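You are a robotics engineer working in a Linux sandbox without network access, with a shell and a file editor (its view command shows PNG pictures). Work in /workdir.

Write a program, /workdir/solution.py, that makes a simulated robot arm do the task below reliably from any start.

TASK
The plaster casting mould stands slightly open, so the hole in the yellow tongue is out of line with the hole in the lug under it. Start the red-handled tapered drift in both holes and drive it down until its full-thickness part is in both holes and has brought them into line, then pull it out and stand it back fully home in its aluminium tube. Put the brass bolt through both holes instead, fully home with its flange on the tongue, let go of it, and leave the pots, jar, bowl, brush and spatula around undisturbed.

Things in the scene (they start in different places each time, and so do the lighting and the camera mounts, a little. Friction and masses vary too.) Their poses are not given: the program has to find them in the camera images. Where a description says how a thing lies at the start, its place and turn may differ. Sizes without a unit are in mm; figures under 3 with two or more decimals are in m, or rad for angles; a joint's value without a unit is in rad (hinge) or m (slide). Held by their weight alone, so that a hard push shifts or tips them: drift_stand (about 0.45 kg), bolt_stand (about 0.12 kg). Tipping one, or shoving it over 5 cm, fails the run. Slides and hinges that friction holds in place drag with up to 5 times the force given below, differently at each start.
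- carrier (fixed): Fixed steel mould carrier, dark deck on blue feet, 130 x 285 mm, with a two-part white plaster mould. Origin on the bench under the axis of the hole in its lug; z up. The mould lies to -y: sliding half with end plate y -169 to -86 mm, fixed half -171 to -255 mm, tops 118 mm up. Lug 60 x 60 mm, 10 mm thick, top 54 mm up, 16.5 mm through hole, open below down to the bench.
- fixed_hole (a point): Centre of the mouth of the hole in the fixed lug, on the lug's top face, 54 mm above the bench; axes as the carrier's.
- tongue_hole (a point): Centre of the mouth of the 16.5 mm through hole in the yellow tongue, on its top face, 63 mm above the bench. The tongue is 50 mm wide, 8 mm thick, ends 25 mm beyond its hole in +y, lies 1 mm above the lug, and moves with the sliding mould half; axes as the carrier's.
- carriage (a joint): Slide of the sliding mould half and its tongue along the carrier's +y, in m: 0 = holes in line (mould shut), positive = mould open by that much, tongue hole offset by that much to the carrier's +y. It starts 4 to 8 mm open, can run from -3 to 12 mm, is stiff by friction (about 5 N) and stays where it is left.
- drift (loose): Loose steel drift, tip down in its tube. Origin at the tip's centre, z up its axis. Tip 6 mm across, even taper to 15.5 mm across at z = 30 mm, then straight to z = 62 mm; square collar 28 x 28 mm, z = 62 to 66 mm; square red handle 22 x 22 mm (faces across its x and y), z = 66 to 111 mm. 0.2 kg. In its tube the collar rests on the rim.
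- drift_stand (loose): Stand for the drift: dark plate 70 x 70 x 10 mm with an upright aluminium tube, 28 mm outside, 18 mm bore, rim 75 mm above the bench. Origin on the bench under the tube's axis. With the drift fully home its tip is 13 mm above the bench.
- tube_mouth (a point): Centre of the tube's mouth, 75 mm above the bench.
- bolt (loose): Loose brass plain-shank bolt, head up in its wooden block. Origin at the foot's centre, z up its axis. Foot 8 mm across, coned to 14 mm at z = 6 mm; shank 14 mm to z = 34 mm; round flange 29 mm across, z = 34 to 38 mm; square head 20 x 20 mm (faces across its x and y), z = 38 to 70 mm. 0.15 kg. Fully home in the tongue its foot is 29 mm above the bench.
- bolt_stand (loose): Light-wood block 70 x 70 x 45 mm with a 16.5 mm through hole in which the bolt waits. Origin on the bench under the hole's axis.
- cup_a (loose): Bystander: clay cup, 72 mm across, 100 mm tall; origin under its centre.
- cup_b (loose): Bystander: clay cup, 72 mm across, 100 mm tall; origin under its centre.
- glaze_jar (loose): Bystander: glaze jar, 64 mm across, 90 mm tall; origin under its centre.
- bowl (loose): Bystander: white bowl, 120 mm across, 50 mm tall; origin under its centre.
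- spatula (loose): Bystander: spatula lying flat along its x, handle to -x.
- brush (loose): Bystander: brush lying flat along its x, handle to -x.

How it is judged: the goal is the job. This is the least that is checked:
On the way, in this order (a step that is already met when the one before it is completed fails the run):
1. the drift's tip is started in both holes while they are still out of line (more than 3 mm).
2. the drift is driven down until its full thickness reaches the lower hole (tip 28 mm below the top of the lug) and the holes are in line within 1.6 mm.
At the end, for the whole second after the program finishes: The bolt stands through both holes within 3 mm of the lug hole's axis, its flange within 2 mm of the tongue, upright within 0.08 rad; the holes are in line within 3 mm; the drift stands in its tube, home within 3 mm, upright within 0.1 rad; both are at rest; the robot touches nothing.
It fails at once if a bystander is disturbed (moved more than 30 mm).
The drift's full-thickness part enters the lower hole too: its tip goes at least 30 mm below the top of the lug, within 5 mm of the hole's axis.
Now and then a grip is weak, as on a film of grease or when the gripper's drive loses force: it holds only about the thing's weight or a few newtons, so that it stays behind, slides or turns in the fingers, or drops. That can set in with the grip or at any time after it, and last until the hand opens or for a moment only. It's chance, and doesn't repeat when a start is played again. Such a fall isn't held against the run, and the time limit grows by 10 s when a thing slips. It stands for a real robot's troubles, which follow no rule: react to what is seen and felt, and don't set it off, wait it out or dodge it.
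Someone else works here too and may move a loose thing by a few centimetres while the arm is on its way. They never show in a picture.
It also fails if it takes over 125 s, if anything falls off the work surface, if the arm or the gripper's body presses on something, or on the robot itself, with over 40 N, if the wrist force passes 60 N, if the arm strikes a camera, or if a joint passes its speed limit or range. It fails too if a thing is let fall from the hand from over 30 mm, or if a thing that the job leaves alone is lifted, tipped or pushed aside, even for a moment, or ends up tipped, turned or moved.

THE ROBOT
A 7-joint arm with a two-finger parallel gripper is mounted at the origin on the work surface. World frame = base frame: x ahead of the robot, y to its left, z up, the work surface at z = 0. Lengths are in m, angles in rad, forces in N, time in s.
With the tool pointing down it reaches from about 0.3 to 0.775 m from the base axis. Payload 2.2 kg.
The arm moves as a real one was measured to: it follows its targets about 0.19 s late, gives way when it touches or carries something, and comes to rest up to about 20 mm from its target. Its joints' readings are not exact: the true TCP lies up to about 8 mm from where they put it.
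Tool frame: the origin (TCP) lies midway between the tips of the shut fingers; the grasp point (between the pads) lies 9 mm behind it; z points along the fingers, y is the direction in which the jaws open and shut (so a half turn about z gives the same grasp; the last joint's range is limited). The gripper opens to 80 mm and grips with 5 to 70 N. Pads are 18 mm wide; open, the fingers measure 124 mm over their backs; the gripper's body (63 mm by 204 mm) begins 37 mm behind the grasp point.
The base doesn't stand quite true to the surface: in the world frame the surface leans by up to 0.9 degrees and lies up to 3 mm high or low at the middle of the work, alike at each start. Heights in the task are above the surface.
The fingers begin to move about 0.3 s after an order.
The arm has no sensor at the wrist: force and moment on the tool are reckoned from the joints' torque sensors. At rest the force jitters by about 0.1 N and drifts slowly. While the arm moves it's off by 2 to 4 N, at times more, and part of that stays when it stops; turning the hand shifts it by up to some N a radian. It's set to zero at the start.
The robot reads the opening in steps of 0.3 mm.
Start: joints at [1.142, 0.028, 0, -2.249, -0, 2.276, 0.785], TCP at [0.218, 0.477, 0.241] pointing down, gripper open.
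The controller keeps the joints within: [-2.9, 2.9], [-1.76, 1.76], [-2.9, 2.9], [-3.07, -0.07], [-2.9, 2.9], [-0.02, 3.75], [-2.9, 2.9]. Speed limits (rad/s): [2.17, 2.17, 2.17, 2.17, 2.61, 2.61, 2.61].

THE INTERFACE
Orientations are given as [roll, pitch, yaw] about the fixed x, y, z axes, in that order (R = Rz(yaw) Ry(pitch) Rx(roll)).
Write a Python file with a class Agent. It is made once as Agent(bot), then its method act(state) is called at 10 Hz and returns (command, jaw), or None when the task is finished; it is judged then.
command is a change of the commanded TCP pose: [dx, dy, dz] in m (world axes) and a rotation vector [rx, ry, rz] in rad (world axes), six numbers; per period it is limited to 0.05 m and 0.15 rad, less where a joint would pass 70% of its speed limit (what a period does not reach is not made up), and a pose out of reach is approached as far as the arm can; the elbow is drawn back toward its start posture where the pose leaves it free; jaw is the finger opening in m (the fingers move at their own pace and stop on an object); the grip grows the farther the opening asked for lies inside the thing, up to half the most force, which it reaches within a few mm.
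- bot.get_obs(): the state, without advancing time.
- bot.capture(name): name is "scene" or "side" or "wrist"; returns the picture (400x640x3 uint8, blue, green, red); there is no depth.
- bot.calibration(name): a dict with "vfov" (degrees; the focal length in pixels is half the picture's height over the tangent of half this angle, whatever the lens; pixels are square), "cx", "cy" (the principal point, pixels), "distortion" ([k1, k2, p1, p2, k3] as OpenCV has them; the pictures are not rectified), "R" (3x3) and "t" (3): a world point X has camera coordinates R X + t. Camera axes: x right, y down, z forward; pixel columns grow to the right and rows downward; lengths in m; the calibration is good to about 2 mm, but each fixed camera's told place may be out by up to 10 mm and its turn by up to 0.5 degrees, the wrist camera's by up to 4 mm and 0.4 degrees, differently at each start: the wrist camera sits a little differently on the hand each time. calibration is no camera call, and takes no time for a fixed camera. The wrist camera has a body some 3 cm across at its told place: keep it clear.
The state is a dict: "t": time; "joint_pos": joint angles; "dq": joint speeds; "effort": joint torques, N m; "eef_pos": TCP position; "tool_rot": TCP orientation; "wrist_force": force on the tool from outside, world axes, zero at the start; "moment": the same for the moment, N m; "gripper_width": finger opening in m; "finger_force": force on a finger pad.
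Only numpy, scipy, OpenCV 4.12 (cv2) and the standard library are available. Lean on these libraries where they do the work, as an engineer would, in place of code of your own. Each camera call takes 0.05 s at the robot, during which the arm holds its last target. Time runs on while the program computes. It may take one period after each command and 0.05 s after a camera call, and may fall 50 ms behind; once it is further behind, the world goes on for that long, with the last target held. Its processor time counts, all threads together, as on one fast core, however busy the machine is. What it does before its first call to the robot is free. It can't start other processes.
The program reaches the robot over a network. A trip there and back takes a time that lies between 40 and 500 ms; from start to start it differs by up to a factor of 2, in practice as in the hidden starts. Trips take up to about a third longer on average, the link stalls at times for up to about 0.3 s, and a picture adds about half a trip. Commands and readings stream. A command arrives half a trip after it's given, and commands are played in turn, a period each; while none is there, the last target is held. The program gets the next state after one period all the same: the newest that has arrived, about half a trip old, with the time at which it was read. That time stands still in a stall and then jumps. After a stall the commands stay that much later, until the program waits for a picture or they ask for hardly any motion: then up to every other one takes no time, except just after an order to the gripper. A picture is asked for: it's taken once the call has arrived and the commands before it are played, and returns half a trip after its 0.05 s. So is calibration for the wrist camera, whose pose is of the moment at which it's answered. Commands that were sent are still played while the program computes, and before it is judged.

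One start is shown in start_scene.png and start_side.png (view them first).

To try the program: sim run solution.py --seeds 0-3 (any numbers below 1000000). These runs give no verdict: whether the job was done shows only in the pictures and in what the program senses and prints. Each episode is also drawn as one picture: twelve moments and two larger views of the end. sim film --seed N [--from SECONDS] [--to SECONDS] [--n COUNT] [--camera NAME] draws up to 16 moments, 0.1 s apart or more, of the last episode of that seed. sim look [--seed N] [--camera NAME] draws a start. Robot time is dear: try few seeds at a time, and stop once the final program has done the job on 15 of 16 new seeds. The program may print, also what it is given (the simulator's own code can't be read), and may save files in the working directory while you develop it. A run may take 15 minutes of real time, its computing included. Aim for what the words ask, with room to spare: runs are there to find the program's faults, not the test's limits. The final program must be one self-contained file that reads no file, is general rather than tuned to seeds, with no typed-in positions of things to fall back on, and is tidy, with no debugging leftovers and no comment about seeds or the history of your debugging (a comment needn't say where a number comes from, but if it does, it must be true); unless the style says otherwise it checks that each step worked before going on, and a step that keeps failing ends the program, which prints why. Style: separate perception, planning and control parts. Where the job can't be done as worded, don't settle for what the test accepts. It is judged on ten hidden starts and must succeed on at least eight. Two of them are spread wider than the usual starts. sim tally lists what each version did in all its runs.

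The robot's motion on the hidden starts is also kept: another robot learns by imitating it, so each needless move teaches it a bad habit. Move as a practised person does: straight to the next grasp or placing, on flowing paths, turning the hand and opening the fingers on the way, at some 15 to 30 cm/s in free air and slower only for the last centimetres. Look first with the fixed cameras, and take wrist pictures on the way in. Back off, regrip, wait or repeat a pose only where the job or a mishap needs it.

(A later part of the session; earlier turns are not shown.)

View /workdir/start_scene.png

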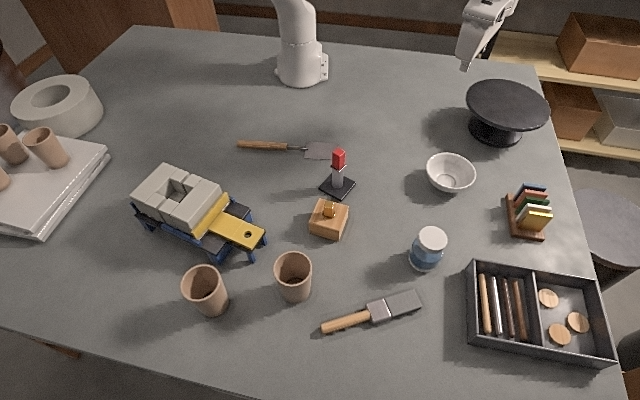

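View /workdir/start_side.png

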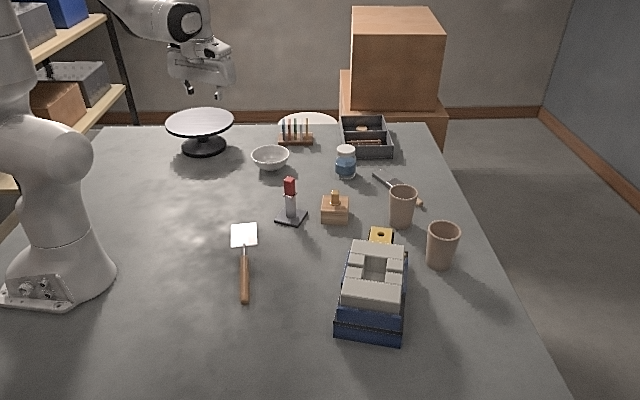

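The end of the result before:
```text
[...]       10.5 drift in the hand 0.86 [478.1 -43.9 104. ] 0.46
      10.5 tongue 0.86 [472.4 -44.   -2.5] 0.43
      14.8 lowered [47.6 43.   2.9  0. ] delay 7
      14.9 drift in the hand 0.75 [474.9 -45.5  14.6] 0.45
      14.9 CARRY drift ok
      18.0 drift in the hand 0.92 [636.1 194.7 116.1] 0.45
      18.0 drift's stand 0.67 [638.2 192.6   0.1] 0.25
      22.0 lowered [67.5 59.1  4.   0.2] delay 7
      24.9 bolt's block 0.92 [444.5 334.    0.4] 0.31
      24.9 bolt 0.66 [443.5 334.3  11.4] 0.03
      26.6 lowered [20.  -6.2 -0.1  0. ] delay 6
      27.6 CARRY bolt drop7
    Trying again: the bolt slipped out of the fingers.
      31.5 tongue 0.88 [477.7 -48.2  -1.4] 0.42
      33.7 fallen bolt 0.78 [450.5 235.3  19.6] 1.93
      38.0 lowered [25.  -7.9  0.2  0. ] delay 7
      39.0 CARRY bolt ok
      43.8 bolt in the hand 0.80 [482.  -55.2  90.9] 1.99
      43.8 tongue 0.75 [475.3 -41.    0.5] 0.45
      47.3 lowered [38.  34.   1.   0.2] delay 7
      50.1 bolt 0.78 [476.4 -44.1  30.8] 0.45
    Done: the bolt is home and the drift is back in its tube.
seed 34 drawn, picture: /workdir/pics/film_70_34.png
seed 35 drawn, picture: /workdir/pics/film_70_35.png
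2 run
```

```bash
cd /workdir && sed -n 1,45p solution.py; sed -n '/^class Hold/,/^# -----.*pictures/p' solution.py; sed -n '/^def locate/,/^def along_sight/p;/^def lying_poses/,$p' dev/b.py
```

```bash
cd /workdir && cat dev/c.py; awk 'length>120{print "LONG",FNR}' solution.py; grep -n -i "seed\|debug\|todo\|open(" solution.py
```

```text
"""Line up the mould's holes with the drift, stand the drift back in its tube, and fit the bolt.

Perception  fits edge models of the things to the pictures: roughly in a fixed camera, then to about
            a millimetre in one wrist picture before each grasp or insertion.
Planning    chooses hand poses and flowing paths over a height map of the bench.
Control     streams the paths, cancels the arm's friction and lag, and lowers things by feel.
The job     strings the steps together, checks each, and recovers from slips.
"""
import itertools
from collections import deque
from contextlib import suppress
from dataclasses import dataclass
from typing import NamedTuple

import cv2
import numpy as np
from scipy.spatial.transform import Rotation

cv2.setNumThreads(1)

MM = 1e-3
QUARTER = np.pi / 2
UP = np.array([0.0, 0.0, 1.0])


class Trouble(Exception):
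    """A step did not work."""


class Blocked(Trouble):
    """Something is in the way of a descent."""


class Dropped(Trouble):
    """The held thing has left the fingers."""


# ---------------------------------------------------------------- geometry

def pose(position=(0, 0, 0), rotvec=(0, 0, 0)):
    """4x4 rigid transform."""
    T = np.eye(4)
    T[:3, :3] = cv2.Rodrigues(np.array(rotvec, float))[0]
    T[:3, 3] = position
    return T
class Hold(NamedTuple):
    """A part of a pin that the pads fit on: the height of its middle, and its width."""
    level: float
    width: float


@dataclass(eq=False)
class Pin:
    """A thing that is held by its square top end and put into holes; heights from its lower end."""
    name: str
    parts: list
    top_parts: list
    colour: tuple
    coloured: list
    length: float
    shoulder: float
    grip: float
    weight: float
    lying_tilt: float
    head: Hold
    shank: Hold


# Colours are a range of hue in degrees (red = 0) and a least saturation.
RED, YELLOW, BRASS, WOOD = ((-25, 12), 0.3), ((33, 62), 0.36), ((28, 60), 0.27), ((20, 48), 0.22)
DRIFT_PIN = Pin("drift", DRIFT, GRIP_END, RED, HANDLE, length=111 * MM, shoulder=62 * MM, grip=76 * MM, weight=2.0,
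                lying_tilt=-0.18, head=Hold(90 * MM, 22 * MM), shank=Hold(46 * MM, 15.5 * MM))
BOLT_PIN = Pin("bolt", BOLT, HEAD, BRASS, BOLT, length=70 * MM, shoulder=34 * MM, grip=50 * MM, weight=1.5,
               lying_tilt=0.14, head=Hold(56 * MM, 20 * MM), shank=Hold(19 * MM, 14 * MM))
TUBE_TOP, BLOCK_TOP, TONGUE_TOP, LUG_TOP = 75 * MM, 45 * MM, 63 * MM, 54 * MM


@dataclass(eq=False)
class Socket:
    """A hole that takes a pin; the pose is that of the point on the bench under it."""
    parts: list
    top: float
    pose: np.ndarray

    @property
    def mouth(self):
        return apply(self.pose, UP * self.top)

    def home(self, pin, yaw):
        """Pose of the pin when it is fully home."""
        return self.pose @ upright(UP * (self.top - pin.shoulder), yaw - yaw_of(self.pose))


class Whereabouts(NamedTuple):
    """Where a pin was last known to be; the socket is None if it lies on the bench."""
    socket: Socket
    pose: np.ndarray


# ---------------------------------------------------------------- perception: pictures
def locate(view, parts, guess, reach, period, mask=None, coloured=None):
    """Rough fit of upright parts, repeated if they are so far from the guess that they look different."""
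    for _ in range(3):
        fit = search(view, parts, turned(guess, period, 0.12), reach, mask, coloured)
        if np.linalg.norm((fit.pose - guess)[:3, 3]) < 12 * MM:
            break
        guess, reach = shifted(guess, (fit.pose - guess)[:3, 3]), 0.03
    return fit


def close_up(view, parts, guess, reach, period, height, doubt, colour=None, coloured=None):
    """Fit of upright parts within reach of a guess whose height is in so much doubt."""
    mask = view.colour(*colour) if colour else None
    rough = locate(view, parts, guess, reach, period, mask, coloured).pose
    starts = (search(view, parts, turned(shifted(rough, UP * dz), 0.12, 0.04), 4 * MM, mask, coloured).pose
              for dz in (-doubt, 0, doubt))
    spread = (0.01, 0.01, 0.7 * doubt, 0.01, 0.01, 0.3)
    return best_of(refine(view, parts, start, spread, rough, UP * height) for start in starts)


def along_sight(view, T, point, rise):
def lying_poses(pin, place, yaws):
    """Poses of the pin lying on a level surface with its top end over a place."""
    T = pose(rotvec=(0, QUARTER + pin.lying_tilt, 0)) @ pose(-UP * pin.grip)
    T = shifted(T, -UP * apply(T, corners_of(pin.parts))[:, 2].min())
    return [upright(place, yaw) @ T for yaw in yaws]


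def find_lying(view, pin, level):
    """Best match of the pin lying on the bench, wherever a patch of its colour shows."""
    mask = view.colour(*pin.colour)
    yaws = np.arange(0, 2 * np.pi, 0.2)
    return best_of(search(view, pin.parts, lying_poses(pin, (x, y, level), yaws), 0.035, mask, pin.coloured)
                   for x, y, _ in view.patches(pin.colour, level + 0.015, 3e-4))


def find_standing(view, pin, socket, reach):
    """Rough pose of the pin if it stands home in the socket, which may be off by the reach; else None."""
    mask = view.colour(*RED) if pin is DRIFT_PIN else None
    rough = locate(view, pin.top_parts, socket.home(pin, 0), reach, QUARTER, mask, pin.coloured)
    fit = refine(view, pin.top_parts, rough.pose, (0.005, 0.005, 0.004, 0.01, 0.01, 0.3), pivot=UP * pin.grip)
    return rough.pose if rough.support > (0.38 if mask is None else 1.0) and fit.support > 0.62 else None


def find_lost(view, pin, sockets, level):
    """Rough whereabouts of the pin, or None; the sockets are its loose holder and the mould's holes."""
    for socket, reach in zip(sockets, (0.06, 0.02)):
        place = find_standing(view, pin, socket, reach)
        if place is not None:
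            return Whereabouts(socket, place)
    fit = find_lying(view, pin, level)
    return Whereabouts(None, fit.pose) if fit.support > 1.05 else None


def find_lying_near(view, pin, guess, level):
    """Exact pose of the pin that lies about where guessed."""
    place = np.r_[apply(guess, UP * pin.grip)[:2], level]
    yaws = np.arctan2(guess[1, 2], guess[0, 2]) + np.arange(-0.6, 0.61, 0.05)
    rough = search(view, pin.parts, lying_poses(pin, place, yaws), 0.03, view.colour(*pin.colour), pin.coloured)
    fit = refine(view, pin.parts, rough.pose, (0.002, 0.005, 0.005, 0.1, 0.03, 0.03), pivot=UP * pin.grip)
    return confirmed(fit, 0.4, f"fallen {pin.name}")


def find_held(view, tool, pin, parts, grasp):
    """Pose of the held pin in the tool frame; it may have slid or turned since it was as 'grasp' says."""
    pivot = apply(inv(grasp), PADS)
    spread = (0.002, 0.001, 0.002, 0.01, 0.015, 0.01)
    expected = tool @ grasp
    starts = (search(view, parts, [expected @ pose(UP * dz * MM)], 2 * MM).pose for dz in (0, -2, 2, -4, 4))
    fit = best_of(refine(view, parts, start, spread, expected, pivot) for start in starts)

    slides = np.arange(pivot[2] - pin.length - 6 * MM, pivot[2] - pin.shoulder - 11 * MM, MM)
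    slides = np.array([pose(UP * slide) for slide in sorted(slides, key=abs)])
    for askew in (0, -0.05, 0.05, -0.1, 0.1):
        turns = np.array([tool @ pose(PADS + (x * MM, 0, 0), (0, pitch, 0)) @ pose(-PADS) @ grasp
                          @ pose(pivot, (askew, 0, 0)) @ pose(-pivot)
                          for pitch in sorted(np.arange(-0.45, 0.46, 0.03), key=abs) for x in (0, -3, 3)])
        poses = (turns[:, None] @ slides).reshape(-1, 4, 4)
        slipped = best_of(refine(view, parts, poses[k], spread, pivot=pivot)
                          for k in np.argsort(scan(view, parts, poses))[-4:])
        if slipped.support > fit.support + 0.08:
            fit = slipped
        if fit.support > 0.6:
            break
    view.blockers.append((parts, fit.pose))
    return inv(tool) @ confirmed(fit, 0.4, f"{pin.name} in the hand")


def disc(across):
    return cv2.getStructuringElement(cv2.MORPH_ELLIPSE, (across, across))


class Relief:
    """Height map of the bench: the bystanders as a fixed camera saw them, and the known solids."""

    CELL, CORNER, CELLS = 4 * MM, np.array([0.0, -0.6]), (250, 350)
    TALLEST_BYSTANDER = 0.1

    def __init__(self, view, solids):
        """Whatever stands out from the grey bench and is no known solid is taken to be a bystander."""
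        mask = view.colour((-60, 300), 0.2) | (cv2.blur(view.image, (3, 3)).min(axis=2) > 0.62)
        edges = (np.linalg.norm(view.grain(), axis=2) > 0.75).astype(np.uint8)
        cluttered = cv2.dilate(mask | edges, disc(25))
        known = np.zeros_like(mask)
        for parts, T in solids:
            fill(known, view.silhouette(parts, T), 1)
        mask[cv2.dilate(known, np.ones((7, 7), np.uint8)) > 0] = 0
        for operation in (cv2.MORPH_CLOSE, cv2.MORPH_OPEN):
            mask = cv2.morphologyEx(mask, operation, disc(13))
        columns, rows = np.meshgrid(*map(np.arange, self.CELLS))
        ground = np.dstack([columns * self.CELL + self.CORNER[0], rows * self.CELL + self.CORNER[1], 0 * rows])
        self.cluttered = sample(cluttered, view.project(ground))
        solid = np.ones(rows.shape, np.uint8)
        self.bystanders = np.zeros(rows.shape, np.float32)
        for z in np.arange(0.025, self.TALLEST_BYSTANDER, 0.02):
            solid &= sample(mask, view.project(ground + UP * z))
            self.bystanders[solid > 0] = min(z + 0.02, self.TALLEST_BYSTANDER)
        self.update(solids)

    def shift_bystanders(self, offset):
        cells = np.round(offset[1::-1] / self.CELL).astype(int)
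        self.bystanders, self.cluttered = (np.roll(layer, cells, (0, 1)) for layer in (self.bystanders, self.cluttered))

    def update(self, solids):
        heights = cv2.dilate(self.bystanders, disc(5))
        blocks = [apply(T, part.corners) for parts, T in solids for part in parts if len(part.corners)]
        for corners in blocks:
            layer = np.zeros_like(heights)
            outline = cv2.convexHull(((corners[:, :2] - self.CORNER) / self.CELL).astype(np.float32))
            fill(layer, [outline], float(corners[:, 2].max()))
            heights = np.maximum(heights, layer)
        self.heights = cv2.dilate(heights, disc(5))

    def cells(self, points):
        cells = np.clip(np.round((points[:, :2] - self.CORNER) / self.CELL).astype(int), 0, np.array(self.CELLS) - 1)
        return cells[:, 1], cells[:, 0]

    def under(self, points):
        return self.heights[self.cells(points)]

    def is_bare(self, points):
        return not (self.cluttered[self.cells(points)].any() or self.under(points).any())


# ---------------------------------------------------------------- planning

PERIOD = 0.1
SPEED, ACCELERATION, TURN_RATE, TURN_ACCELERATION = 0.3, 1.3, 1.15, 6.0
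LINED_UP = 14 * MM
LAST_JOINT_MIDDLE, LAST_JOINT_RANGE = 0.785, 2.6
BEST_LEAN = 0.75


def lattice(low, high):
    axes = [np.linspace(a, b, int((b - a) / 10) + 2) for a, b in zip(low, high)]
    return np.stack(np.meshgrid(*axes), axis=-1).reshape(-1, 3) * MM


# The gripper's body, the wrist camera and the wrist, in the tool frame; then the same with the open fingers.
HAND = np.vstack([lattice((-31.5, -102, -106), (31.5, 102, -46)), lattice((60, -26, -110), (96, 10, -75)),
                  lattice((-45, -45, -220), (45, 45, -106))])
WHOLE_HAND = np.vstack([HAND, lattice((0, -38, -46), (0, 38, -15))])

LINKS = [pose((a, 0, 0), (quarters * QUARTER, 0, 0)) @ pose((0, 0, d)) for a, d, quarters in
         ((0, 0.333, 0), (0, 0, -1), (0, 0.316, 1), (0.0825, 0, 1), (-0.0825, 0.384, -1), (0, 0, 1), (0.088, 0, 1))]
FLANGE_TO_TOOL = upright((0, 0, 0.219), -np.pi / 4)
# The joints' ranges less a margin; the sixth also stays short of the straight wrist, where its neighbours spin.
EASY_RANGE = np.array([(-2.7, 2.7), (-1.6, 1.6), (-2.7, 2.7), (-2.95, -0.6), (-1.7, 1.7), (0.2, 3.0), (-2.65, 2.65)])


def kinematics(joints):
    """Tool pose and Jacobian."""
    frames = np.array(list(itertools.accumulate(
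        (link @ upright((0, 0, 0), angle) for link, angle in zip(LINKS, joints)), np.matmul)))
    tool, axes = frames[-1] @ FLANGE_TO_TOOL, frames[:, :3, 2]
    return tool, np.hstack([np.cross(axes, tool[:3, 3] - frames[:, :3, 3]), axes]).T


def hand_at(position, yaw):
    """Tool pose pointing down."""
    return upright(position, yaw) @ FLIP


def twist(T):
    """Turn of the hand about the vertical, from the middle of the last joint's range."""
    heading = np.arctan2(T[0, 1], -T[1, 1])
    return wrap(heading - np.arctan2(T[1, 3], T[0, 3]) - LAST_JOINT_MIDDLE)


def heading_of(T):
    """Yaw of the hand, counted so that turning evenly between two of them stays within the joint's range."""
    return twist(T) + np.arctan2(T[1, 3], T[0, 3]) + LAST_JOINT_MIDDLE


def headroom(T, relief, hand=HAND):
    points = apply(T, hand)
    return np.min(points[:, 2] - relief.under(points))


def cruise_height(a, b, relief, gap):
    """Height at which whatever hangs lowest passes from a to b."""
    spread = lattice((-30, -30, 0), (30, 30, 0))
    corridor = (np.linspace(a, b, 30)[:, None] + spread).reshape(-1, 3)
    return max(relief.under(corridor).max() + gap, relief.TALLEST_BYSTANDER + 0.012)


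def plan_grasp(pin, T, headings, relief):
    """Tool pose for taking a standing pin: the hand clear of obstacles, and turning least between the headings."""
    options = []
    for face in turned(T, 2 * np.pi, QUARTER):
        tool = face @ pose(UP * pin.grip) @ FLIP
        if abs(twist(tool)) < LAST_JOINT_RANGE:
            lift = max(0.008 - headroom(tool, relief), 0)
            cost = sum((heading_of(tool) - other) ** 2 for other in headings) + 300 * lift
            options.append((cost, tool @ pose(-UP * min(lift, pin.length - pin.grip - 0.014))))
    return min(options, key=lambda option: option[0])[1]


def within_reach(tool):
    """Whether the arm can lean into a tool pose from straight above it with its joints at ease."""
    above = hand_at(tool[:3, 3] + UP * 0.1, heading_of(tool))
    joints = np.array([np.arctan2(tool[1, 3], tool[0, 3]), 0.3, 0, -2.1, 0, 2.4, -twist(tool)])
    for share in (0, 0, 0.2, 0.4, 0.6, 0.8, 1, 1):
        reached, J = kinematics(joints)
        joints = joints + np.linalg.pinv(J) @ difference(nudged(above, share * difference(tool, above)), reached)
        if share and not np.all((EASY_RANGE[:, 0] < joints) & (joints < EASY_RANGE[:, 1])):
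            return False
    return True


def can_grip_low(tool, relief):
    return headroom(tool, relief, WHOLE_HAND) > 3 * MM and within_reach(tool)


def lying_grasp(T, hold, lean, turn=0.0, roll=0.0):
    """Tool pose with the pads on a lying pin; with no turn, a positive lean is over the pin's top end."""
    tool = hand_at(apply(T, UP * hold.level) + UP * 5 * MM, np.arctan2(-T[1, 2], -T[0, 2]) + turn)
    return tool @ pose(rotvec=(roll, 0, 0)) @ pose(rotvec=(0, lean, 0)) @ pose(-PADS)


def plan_lying_grasp(pin, T, relief):
    """Tool pose and hold for taking a lying pin, and whether the pin can be turned upright in that grasp.

    Where there is no room for that, any grasp will do that can lift the pin clear, even one askew.
    """
    options = []
    for hold, lean, flip, skew, roll in itertools.product(
            (pin.head, pin.shank), (BEST_LEAN, 0.55, 0.25, 0, -0.25, -0.5), (0, np.pi),
            (0, -0.2, 0.2, -0.4, 0.4), (0, -0.15, 0.15)):
        can_stand = hold is pin.head and lean > 0.5 and flip == skew == roll == 0
        cost = 2 * abs(skew) + 2 * abs(roll) + (-lean if can_stand else 2 + 0.2 * abs(lean))
        options.append((cost, lying_grasp(T, hold, lean, flip + skew, roll), hold, can_stand))
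    for _, tool, hold, can_stand in sorted(options, key=lambda option: option[0]):
        if can_grip_low(tool, relief):
            return tool, hold, can_stand
    raise Trouble(f"the {pin.name} lies too close to other things for the hand")


def plan_laying(pin, tool, grasp, relief):
    """Tool pose that lays the held pin on bare bench nearby, if possible where the hand can lean over it."""
    steps = np.arange(-0.4, 0.41, 0.04)
    changes = itertools.product(steps, steps, [0], [0], [0], np.arange(-3, 3.1, 0.5))
    changes = sorted(changes, key=lambda change: np.hypot(*change[:2]) + 0.04 * abs(change[5]))
    for lean, change in itertools.product((BEST_LEAN, 0), changes):
        end = nudged(tool, np.array(change))
        regrip = lying_grasp(end @ grasp, pin.head, lean)
        if relief.is_bare(apply(end @ grasp, corners_of(pin.parts))) and all(
                can_grip_low(shifted(T, margin), relief) for margin in circle(0, 0.015, 4)[0] for T in (regrip, end)):
            return end
    raise Trouble(f"there is no bare place to lay the {pin.name}")


def plan_insertion(socket, depth, grasp, heading, relief):
    """Tool pose with the held pin so deep in the socket: the hand clear, within reach, near a heading."""
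    def cost(tool):
        return ((heading_of(tool) - heading) ** 2 + 1000 * max(0.008 - headroom(tool, relief), 0)
                + 100 * (not within_reach(tool) if is_leaning(grasp) else abs(twist(tool)) > LAST_JOINT_RANGE))

    inside = socket.pose @ upright(UP * (socket.top - depth), heading - yaw_of(socket.pose))
    tool = min((T @ inv(grasp) for T in turned(inside, 2 * np.pi, np.pi / 12)), key=cost)
    if is_leaning(grasp) and not (within_reach(tool) and headroom(tool, relief) > 0):
        raise Trouble("there is no room at the hole for a leaning hand")
    return tool


def ease(share):
    share = np.clip(share, 0, 1)
    return share * share * (3 - 2 * share)


def duration(distance, angle=0.0):
    """Time for an eased stroke."""
    return max(1.5 * distance / SPEED, np.sqrt(6 * distance / ACCELERATION),
               1.5 * angle / TURN_RATE, np.sqrt(6 * angle / TURN_ACCELERATION), PERIOD)


def path(start, end, over=0.0, clear=0.0):
    """Tool poses, a period apart, of one flowing move.

    The hand rises to the height 'over', sets off sideways once above 'clear', and sinks as it arrives.
    """
    top = max(start[2, 3], end[2, 3], over)
    rise, sink = top - start[2, 3], top - end[2, 3]
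    across = (end - start)[:3, 3] * (1, 1, 0)
    swing = heading_of(end) - heading_of(start)
    tilt = difference(pose(rotvec=-UP * swing) @ end, start)[3:]
    t_rise, t_sink = 1.3 * duration(rise), duration(sink)
    t_across = duration(np.linalg.norm(across), abs(swing) + 1.5 * np.linalg.norm(tilt))
    set_off = 0.0
    while start[2, 3] + rise * ease(set_off / t_rise) < min(clear, top) - 0.1 * MM:
        set_off += PERIOD / 4
    if rise == 0 and end[2, 3] >= over:
        sink_from, t_sink = 0.0, max(t_sink, t_across)
    else:
        sink_from = max(t_rise, set_off + t_across - 0.6 * t_sink)
    for t in np.arange(PERIOD, max(set_off + t_across, sink_from + t_sink * (sink > 0)) + PERIOD, PERIOD):
        share = ease((t - set_off) / t_across)
        T = pose(rotvec=UP * swing * share) @ pose(rotvec=tilt * share) @ start
        height = rise * ease(t / t_rise) - sink * ease((t - sink_from) / t_sink)
        T[:3, 3] = start[:3, 3] + across * share + UP * height
        yield T


class Descent:
    """The way from the tool pose 'start' down to 'goal', by the depth of the working point.

    Depth counts from a mouth that lies 'length' above the goal; the hand lines up before it gets
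    there. track(depth) is an offset from the straight way.
    """

    def __init__(self, start, goal, point, length, track=lambda depth: 0):
        self.goal, self.point, self.length, self.track = goal, point, length, track
        self.mouth = apply(goal, point) + UP * length
        gap = apply(start, point) - self.mouth
        self.first = -gap[2]
        self.run = max(gap[2] - LINED_UP, 3 * MM)
        self.aside = gap * (1, 1, 0) - track(self.first)
        self.turn = difference(start, goal)[3:]
        self.lining_pace = min(0.06, self.run / duration(1.5 * np.linalg.norm(self.aside), np.linalg.norm(self.turn)))

    def at(self, depth):
        share = 1 - ease((depth - self.first) / self.run)
        T = pose(rotvec=self.turn * share) @ self.goal
        return shifted(T, self.mouth - UP * depth + self.aside * share + self.track(depth) - apply(T, self.point))

    def depth_of(self, tool):
        return self.mouth[2] - apply(tool, self.point)[2]


def drift_track(tongue):
    """Offset of the drift's tip from the tongue's hole, by its depth below the tongue's top.

    The tip enters in the middle and, on its way down to the lug, keeps to the side where the holes
    overlap, so that it finds the lower hole whether the mould is open by 4 or by 8 mm.
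    """
    return lambda depth: -tongue[:3, 1] * np.interp(depth / MM, (2, 8.5), (0, 5.5)) * MM


def squared_grasp(tool, pin, T):
    """Pose in the tool frame of the pin at T once the jaws have centred and squared it."""
    loose = inv(tool) @ T
    level = apply(inv(loose), PADS)[2]
    pitch = np.arctan2(-loose[0, 2], -loose[2, 2])
    return pose(apply(loose, UP * level) * (1, 0, 1), (0, pitch, 0)) @ FLIP @ pose(-UP * level)


def is_leaning(grasp):
    return grasp[2, 2] > -np.cos(0.5)
```

```text
# ---------------------------------------------------------------- control

OPEN = 46 * MM


class ArmModel:
    """Predicts how far friction, damping and load hold the arm back; constants fitted to logged moves."""

    # Each of these has a part that acts at the tool and a part that acts at the joints.
    STIFFNESS = np.repeat([400, 6.5], 3), np.diag([38, 54, 37, 15.5, 58, 69, 10])
    DAMPING = np.repeat([36, 1.2], 3), np.diag([5.3, 9.5, 4.7, 5, 3, 5.5, 0.7])
    INERTIA = np.repeat([5.5, 0], 3), np.diag([0.27, 1.5, 0.22, 0.03, 0.04, 0.3, 0.05])
    FRICTION = 0.9 * np.array([0.8, 1.45, 0.45, 0.8, 1.2, 2.2, 0.48])
    LAG, ELBOW_RETURN, REVERSAL = 0.13, 0.06, 0.002

    def __init__(self):
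        self.sliding = np.zeros(7)
        self.rates = np.zeros(7)

    def lead(self, state, move, weight):
        """Offset to add to the target so that the arm makes this period's move with an even lag."""
        _, J = kinematics(state["joint_pos"])
        inverse = np.linalg.pinv(J)
        turns = inverse @ move - (np.eye(7) - inverse @ J)[:, 2] * self.ELBOW_RETURN * state["joint_pos"][2]
        self.sliding = np.clip(self.sliding + turns / self.REVERSAL, -1, 1)
        speeding = (turns / PERIOD - self.rates) * 0.6
        self.rates += speeding
        K, D, M = (J.T * at_tool @ J + at_joints for at_tool, at_joints in (self.STIFFNESS, self.DAMPING, self.INERTIA))
        torque = (self.FRICTION * self.sliding + (D - self.LAG * K) @ self.rates
                  + 0.5 * M @ speeding / PERIOD + J[2] * weight)
        return J @ np.linalg.solve(K, torque)


class Progress(NamedTuple):
    """State of a descent: depth asked for and reached, force against it, time since it last advanced."""
    depth: float
    reached: float
    push: float
    stalled: float


class Arm:
    """Streams reference poses, corrected by the model and trimmed by the error that is still seen."""

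    GAINS = np.array([0.2, 0.2, 0.15, 0.1, 0.1, 0.1])
    MEMORY = 18
    # On its way down the arm runs outward by about so much, empty and laden, as logged moves show.
    OUTWARD = 1.2 * MM, 2.4 * MM
    GIVE_PER_NEWTON = 1.8 * MM
    FIRM_GRIP = 24.0

    def __init__(self, state):
        self.state = state
        self.model = ArmModel()
        self.reference = self.aimed = self.sent = tool_of(state)
        self.jaw = state["gripper_width"]
        self.trim = np.zeros(6)
        self.history = deque([(self.reference, self.trim)] * self.MEMORY, maxlen=self.MEMORY)
        self.delays = deque([6], maxlen=15)
        self.holding = self.held_width = self.grasp = None

    @property
    def tool(self):
        return tool_of(self.state)

    @property
    def point(self):
        """The working point in the tool frame: the held pin's lower end, or the TCP."""
        return self.grasp[:3, 3] if self.holding else np.zeros(3)

    @property
    def grips_firmly(self):
        return self.state["finger_force"] > self.FIRM_GRIP

    @property
    def delay(self):
        """Periods from sending a pose to reading that the arm is there."""
        return int(round(np.median(self.delays)))

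    def _time_the_link(self):
        places = np.array([T[:3, 3] for T, _ in self.history])[::-1]
        age = np.argmin(np.linalg.norm(places - self.state["eef_pos"], axis=1))
        strides = np.linalg.norm(np.diff(places, axis=0), axis=1)
        if 0 < age < self.MEMORY - 5 and strides[age - 1:age + 1].min() > 8 * MM:
            self.delays.append(age + 1)

    def error(self):
        """Shift and turn from the working point to the nearest place on its recent reference."""
        at_point = pose(self.point)
        now = self.tool @ at_point
        recent = list(self.history)[::-1][max(self.delay - 3, 0):self.delay + 4]
        gaps = np.array([difference(T @ at_point, now) for T, _ in recent])
        gaps = np.linspace(gaps[:-1], gaps[1:], 11).reshape(-1, 6)
        return gaps[np.argmin(np.linalg.norm(gaps * (1, 1, 1, 0.05, 0.05, 0.05), axis=1))]

    def learn(self, gains):
        """Move the trim toward cancelling the error, allowing for trim that has yet to take effect."""
        lever = self.reference[:3, :3] @ self.point
        pending = self.trim - self.history[-self.delay][1]
        pending[:3] += np.cross(pending[3:], lever)
        change = gains * (self.error() - pending)
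        change[:3] -= np.cross(change[3:], lever)
        limit = np.repeat([0.03, 0.08], 3)
        self.trim = np.clip(self.trim + change, -limit, limit)

    def step(self, reference=None):
        """One period."""
        self._time_the_link()
        if reference is not None:
            self.reference = reference
        self.history.append((self.reference, self.trim))
        aimed = nudged(self.reference, self.trim)
        weight = self.holding.weight if self.holding else 0
        target = nudged(aimed, self.model.lead(self.state, difference(aimed, self.aimed), weight))
        command = difference(target, self.sent)
        command /= max(1, np.linalg.norm(command[:3]) / 0.045, np.linalg.norm(command[3:]) / 0.14)
        self.aimed, self.sent = aimed, nudged(self.sent, command)
        yield command, self.jaw
        self.check_grip()

    def check_grip(self):
        if self.holding and self.state["gripper_width"] < self.held_width - 3 * MM:
            raise Dropped(f"the {self.holding.name} slipped out of the fingers")

    def wait(self, periods):
        for _ in range(periods):
            yield from self.step()

    def follow(self, poses):
        for reference in poses:
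            yield from self.step(reference)

    def rested(self, state, free):
        """Take up a reading made with all commands played and the arm at rest; 'free' of any contact or not."""
        self.state = state
        self.history.extend([(self.reference, self.trim)] * self.MEMORY)
        self.check_grip()
        if free and np.linalg.norm(self.error()[:3]) > 15 * MM:
            # The robot has cut commands short, so its target is not where it was sent.
            self.sent = nudged(self.sent, -self.error())
        elif free:
            # Friction stops the arm a little aside: the next move starts from where it really is.
            self.learn(np.array([0, 0, 0.4, 0.3, 0.3, 0.3]))
            self.trim[:2] = -unit(self.reference[:2, 3]) * self.OUTWARD[bool(self.holding)]
            self.reference = shifted(self.reference, (self.tool - self.reference)[:3, 3] * (1, 1, 0))
            self.aimed = nudged(self.reference, self.trim)

    def lower(self, way, end, pace, limit, done):
        """Follow a descent to the depth 'end' at pace(progress), until done(progress).

        Errors are trimmed away as far as the mouth. Against resistance the reference slows down and
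        runs on past the end by as much as the arm gives way, up to the force limit(progress).
        """
        idle = self.state["wrist_force"][2]
        readings = deque([self.state], maxlen=2)
        depth, speed = way.first, 0.0
        deepest, since = -np.inf, self.state["t"]
        while True:
            reached = way.depth_of(self.tool)
            if self.state["t"] > readings[-1]["t"]:
                readings.append(self.state)
            # The lesser of two readings leaves out the click of metal landing on metal.
            push = min(reading["wrist_force"][2] for reading in readings) - idle
            if reached > deepest + 0.4 * MM:
                deepest, since = reached, self.state["t"]
            progress = Progress(depth, reached, push, self.state["t"] - since)
            if done(progress):
                return progress
            if push > limit(progress) or progress.stalled > 4:
                self.reference = way.at(reached)
                raise Blocked(f"blocked at a depth of {reached / MM:.0f} mm by {push:.0f} N")
            if reached < -5 * MM:
                idle += 0.2 * np.clip(push, -1.5, 1.5)
                if reached > way.first + 18 * MM:
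                    self.learn(self.GAINS)
            last = end + self.GIVE_PER_NEWTON * max(push - 3, 0)
            wanted = way.lining_pace if depth < way.first + way.run else pace(progress)
            speed = min(wanted * np.clip(1.1 - push / limit(progress), 0.25, 1),
                        speed + 0.04, 0.012 + 3.5 * max(end - depth, 0) + max(last - depth, 0))
            depth = min(depth + speed * PERIOD, last)
            yield from self.step(way.at(depth))

    def land(self, way):
        """Lower the held pin until it is felt to rest at the end of the way."""
        end = way.length
        landed = yield from self.lower(
            way, end + 4 * MM, lambda p: 0.07 if p.reached > 3 * MM and p.depth < end - 12 * MM else 0.028,
            lambda p: 15, lambda p: p.reached > end + 2 * MM or p.reached > end - 8 * MM and p.stalled > 0.15)
        yield from self.step(way.at(landed.reached))

    def close_on(self, pin, hold, squarely):
        self.jaw = hold.width - 8 * MM
        for _ in range(self.delay + 10):
            yield from self.step()
            if self.grips_firmly:
                break
        width, force = self.state["gripper_width"], self.state["finger_force"]
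        least, most = (-2.5 * MM, 2.5 * MM) if squarely else (-4 * MM, 8 * MM)
        if not (least < width - hold.width < most and self.grips_firmly):
            yield from self.release()
            raise Trouble(f"no firm grip on the {pin.name} ({width / MM:.1f} mm, {force:.0f} N)")
        self.holding, self.held_width = pin, min(width, hold.width)

    def release(self):
        self.holding, self.jaw = None, OPEN
        yield from self.wait(3)
```

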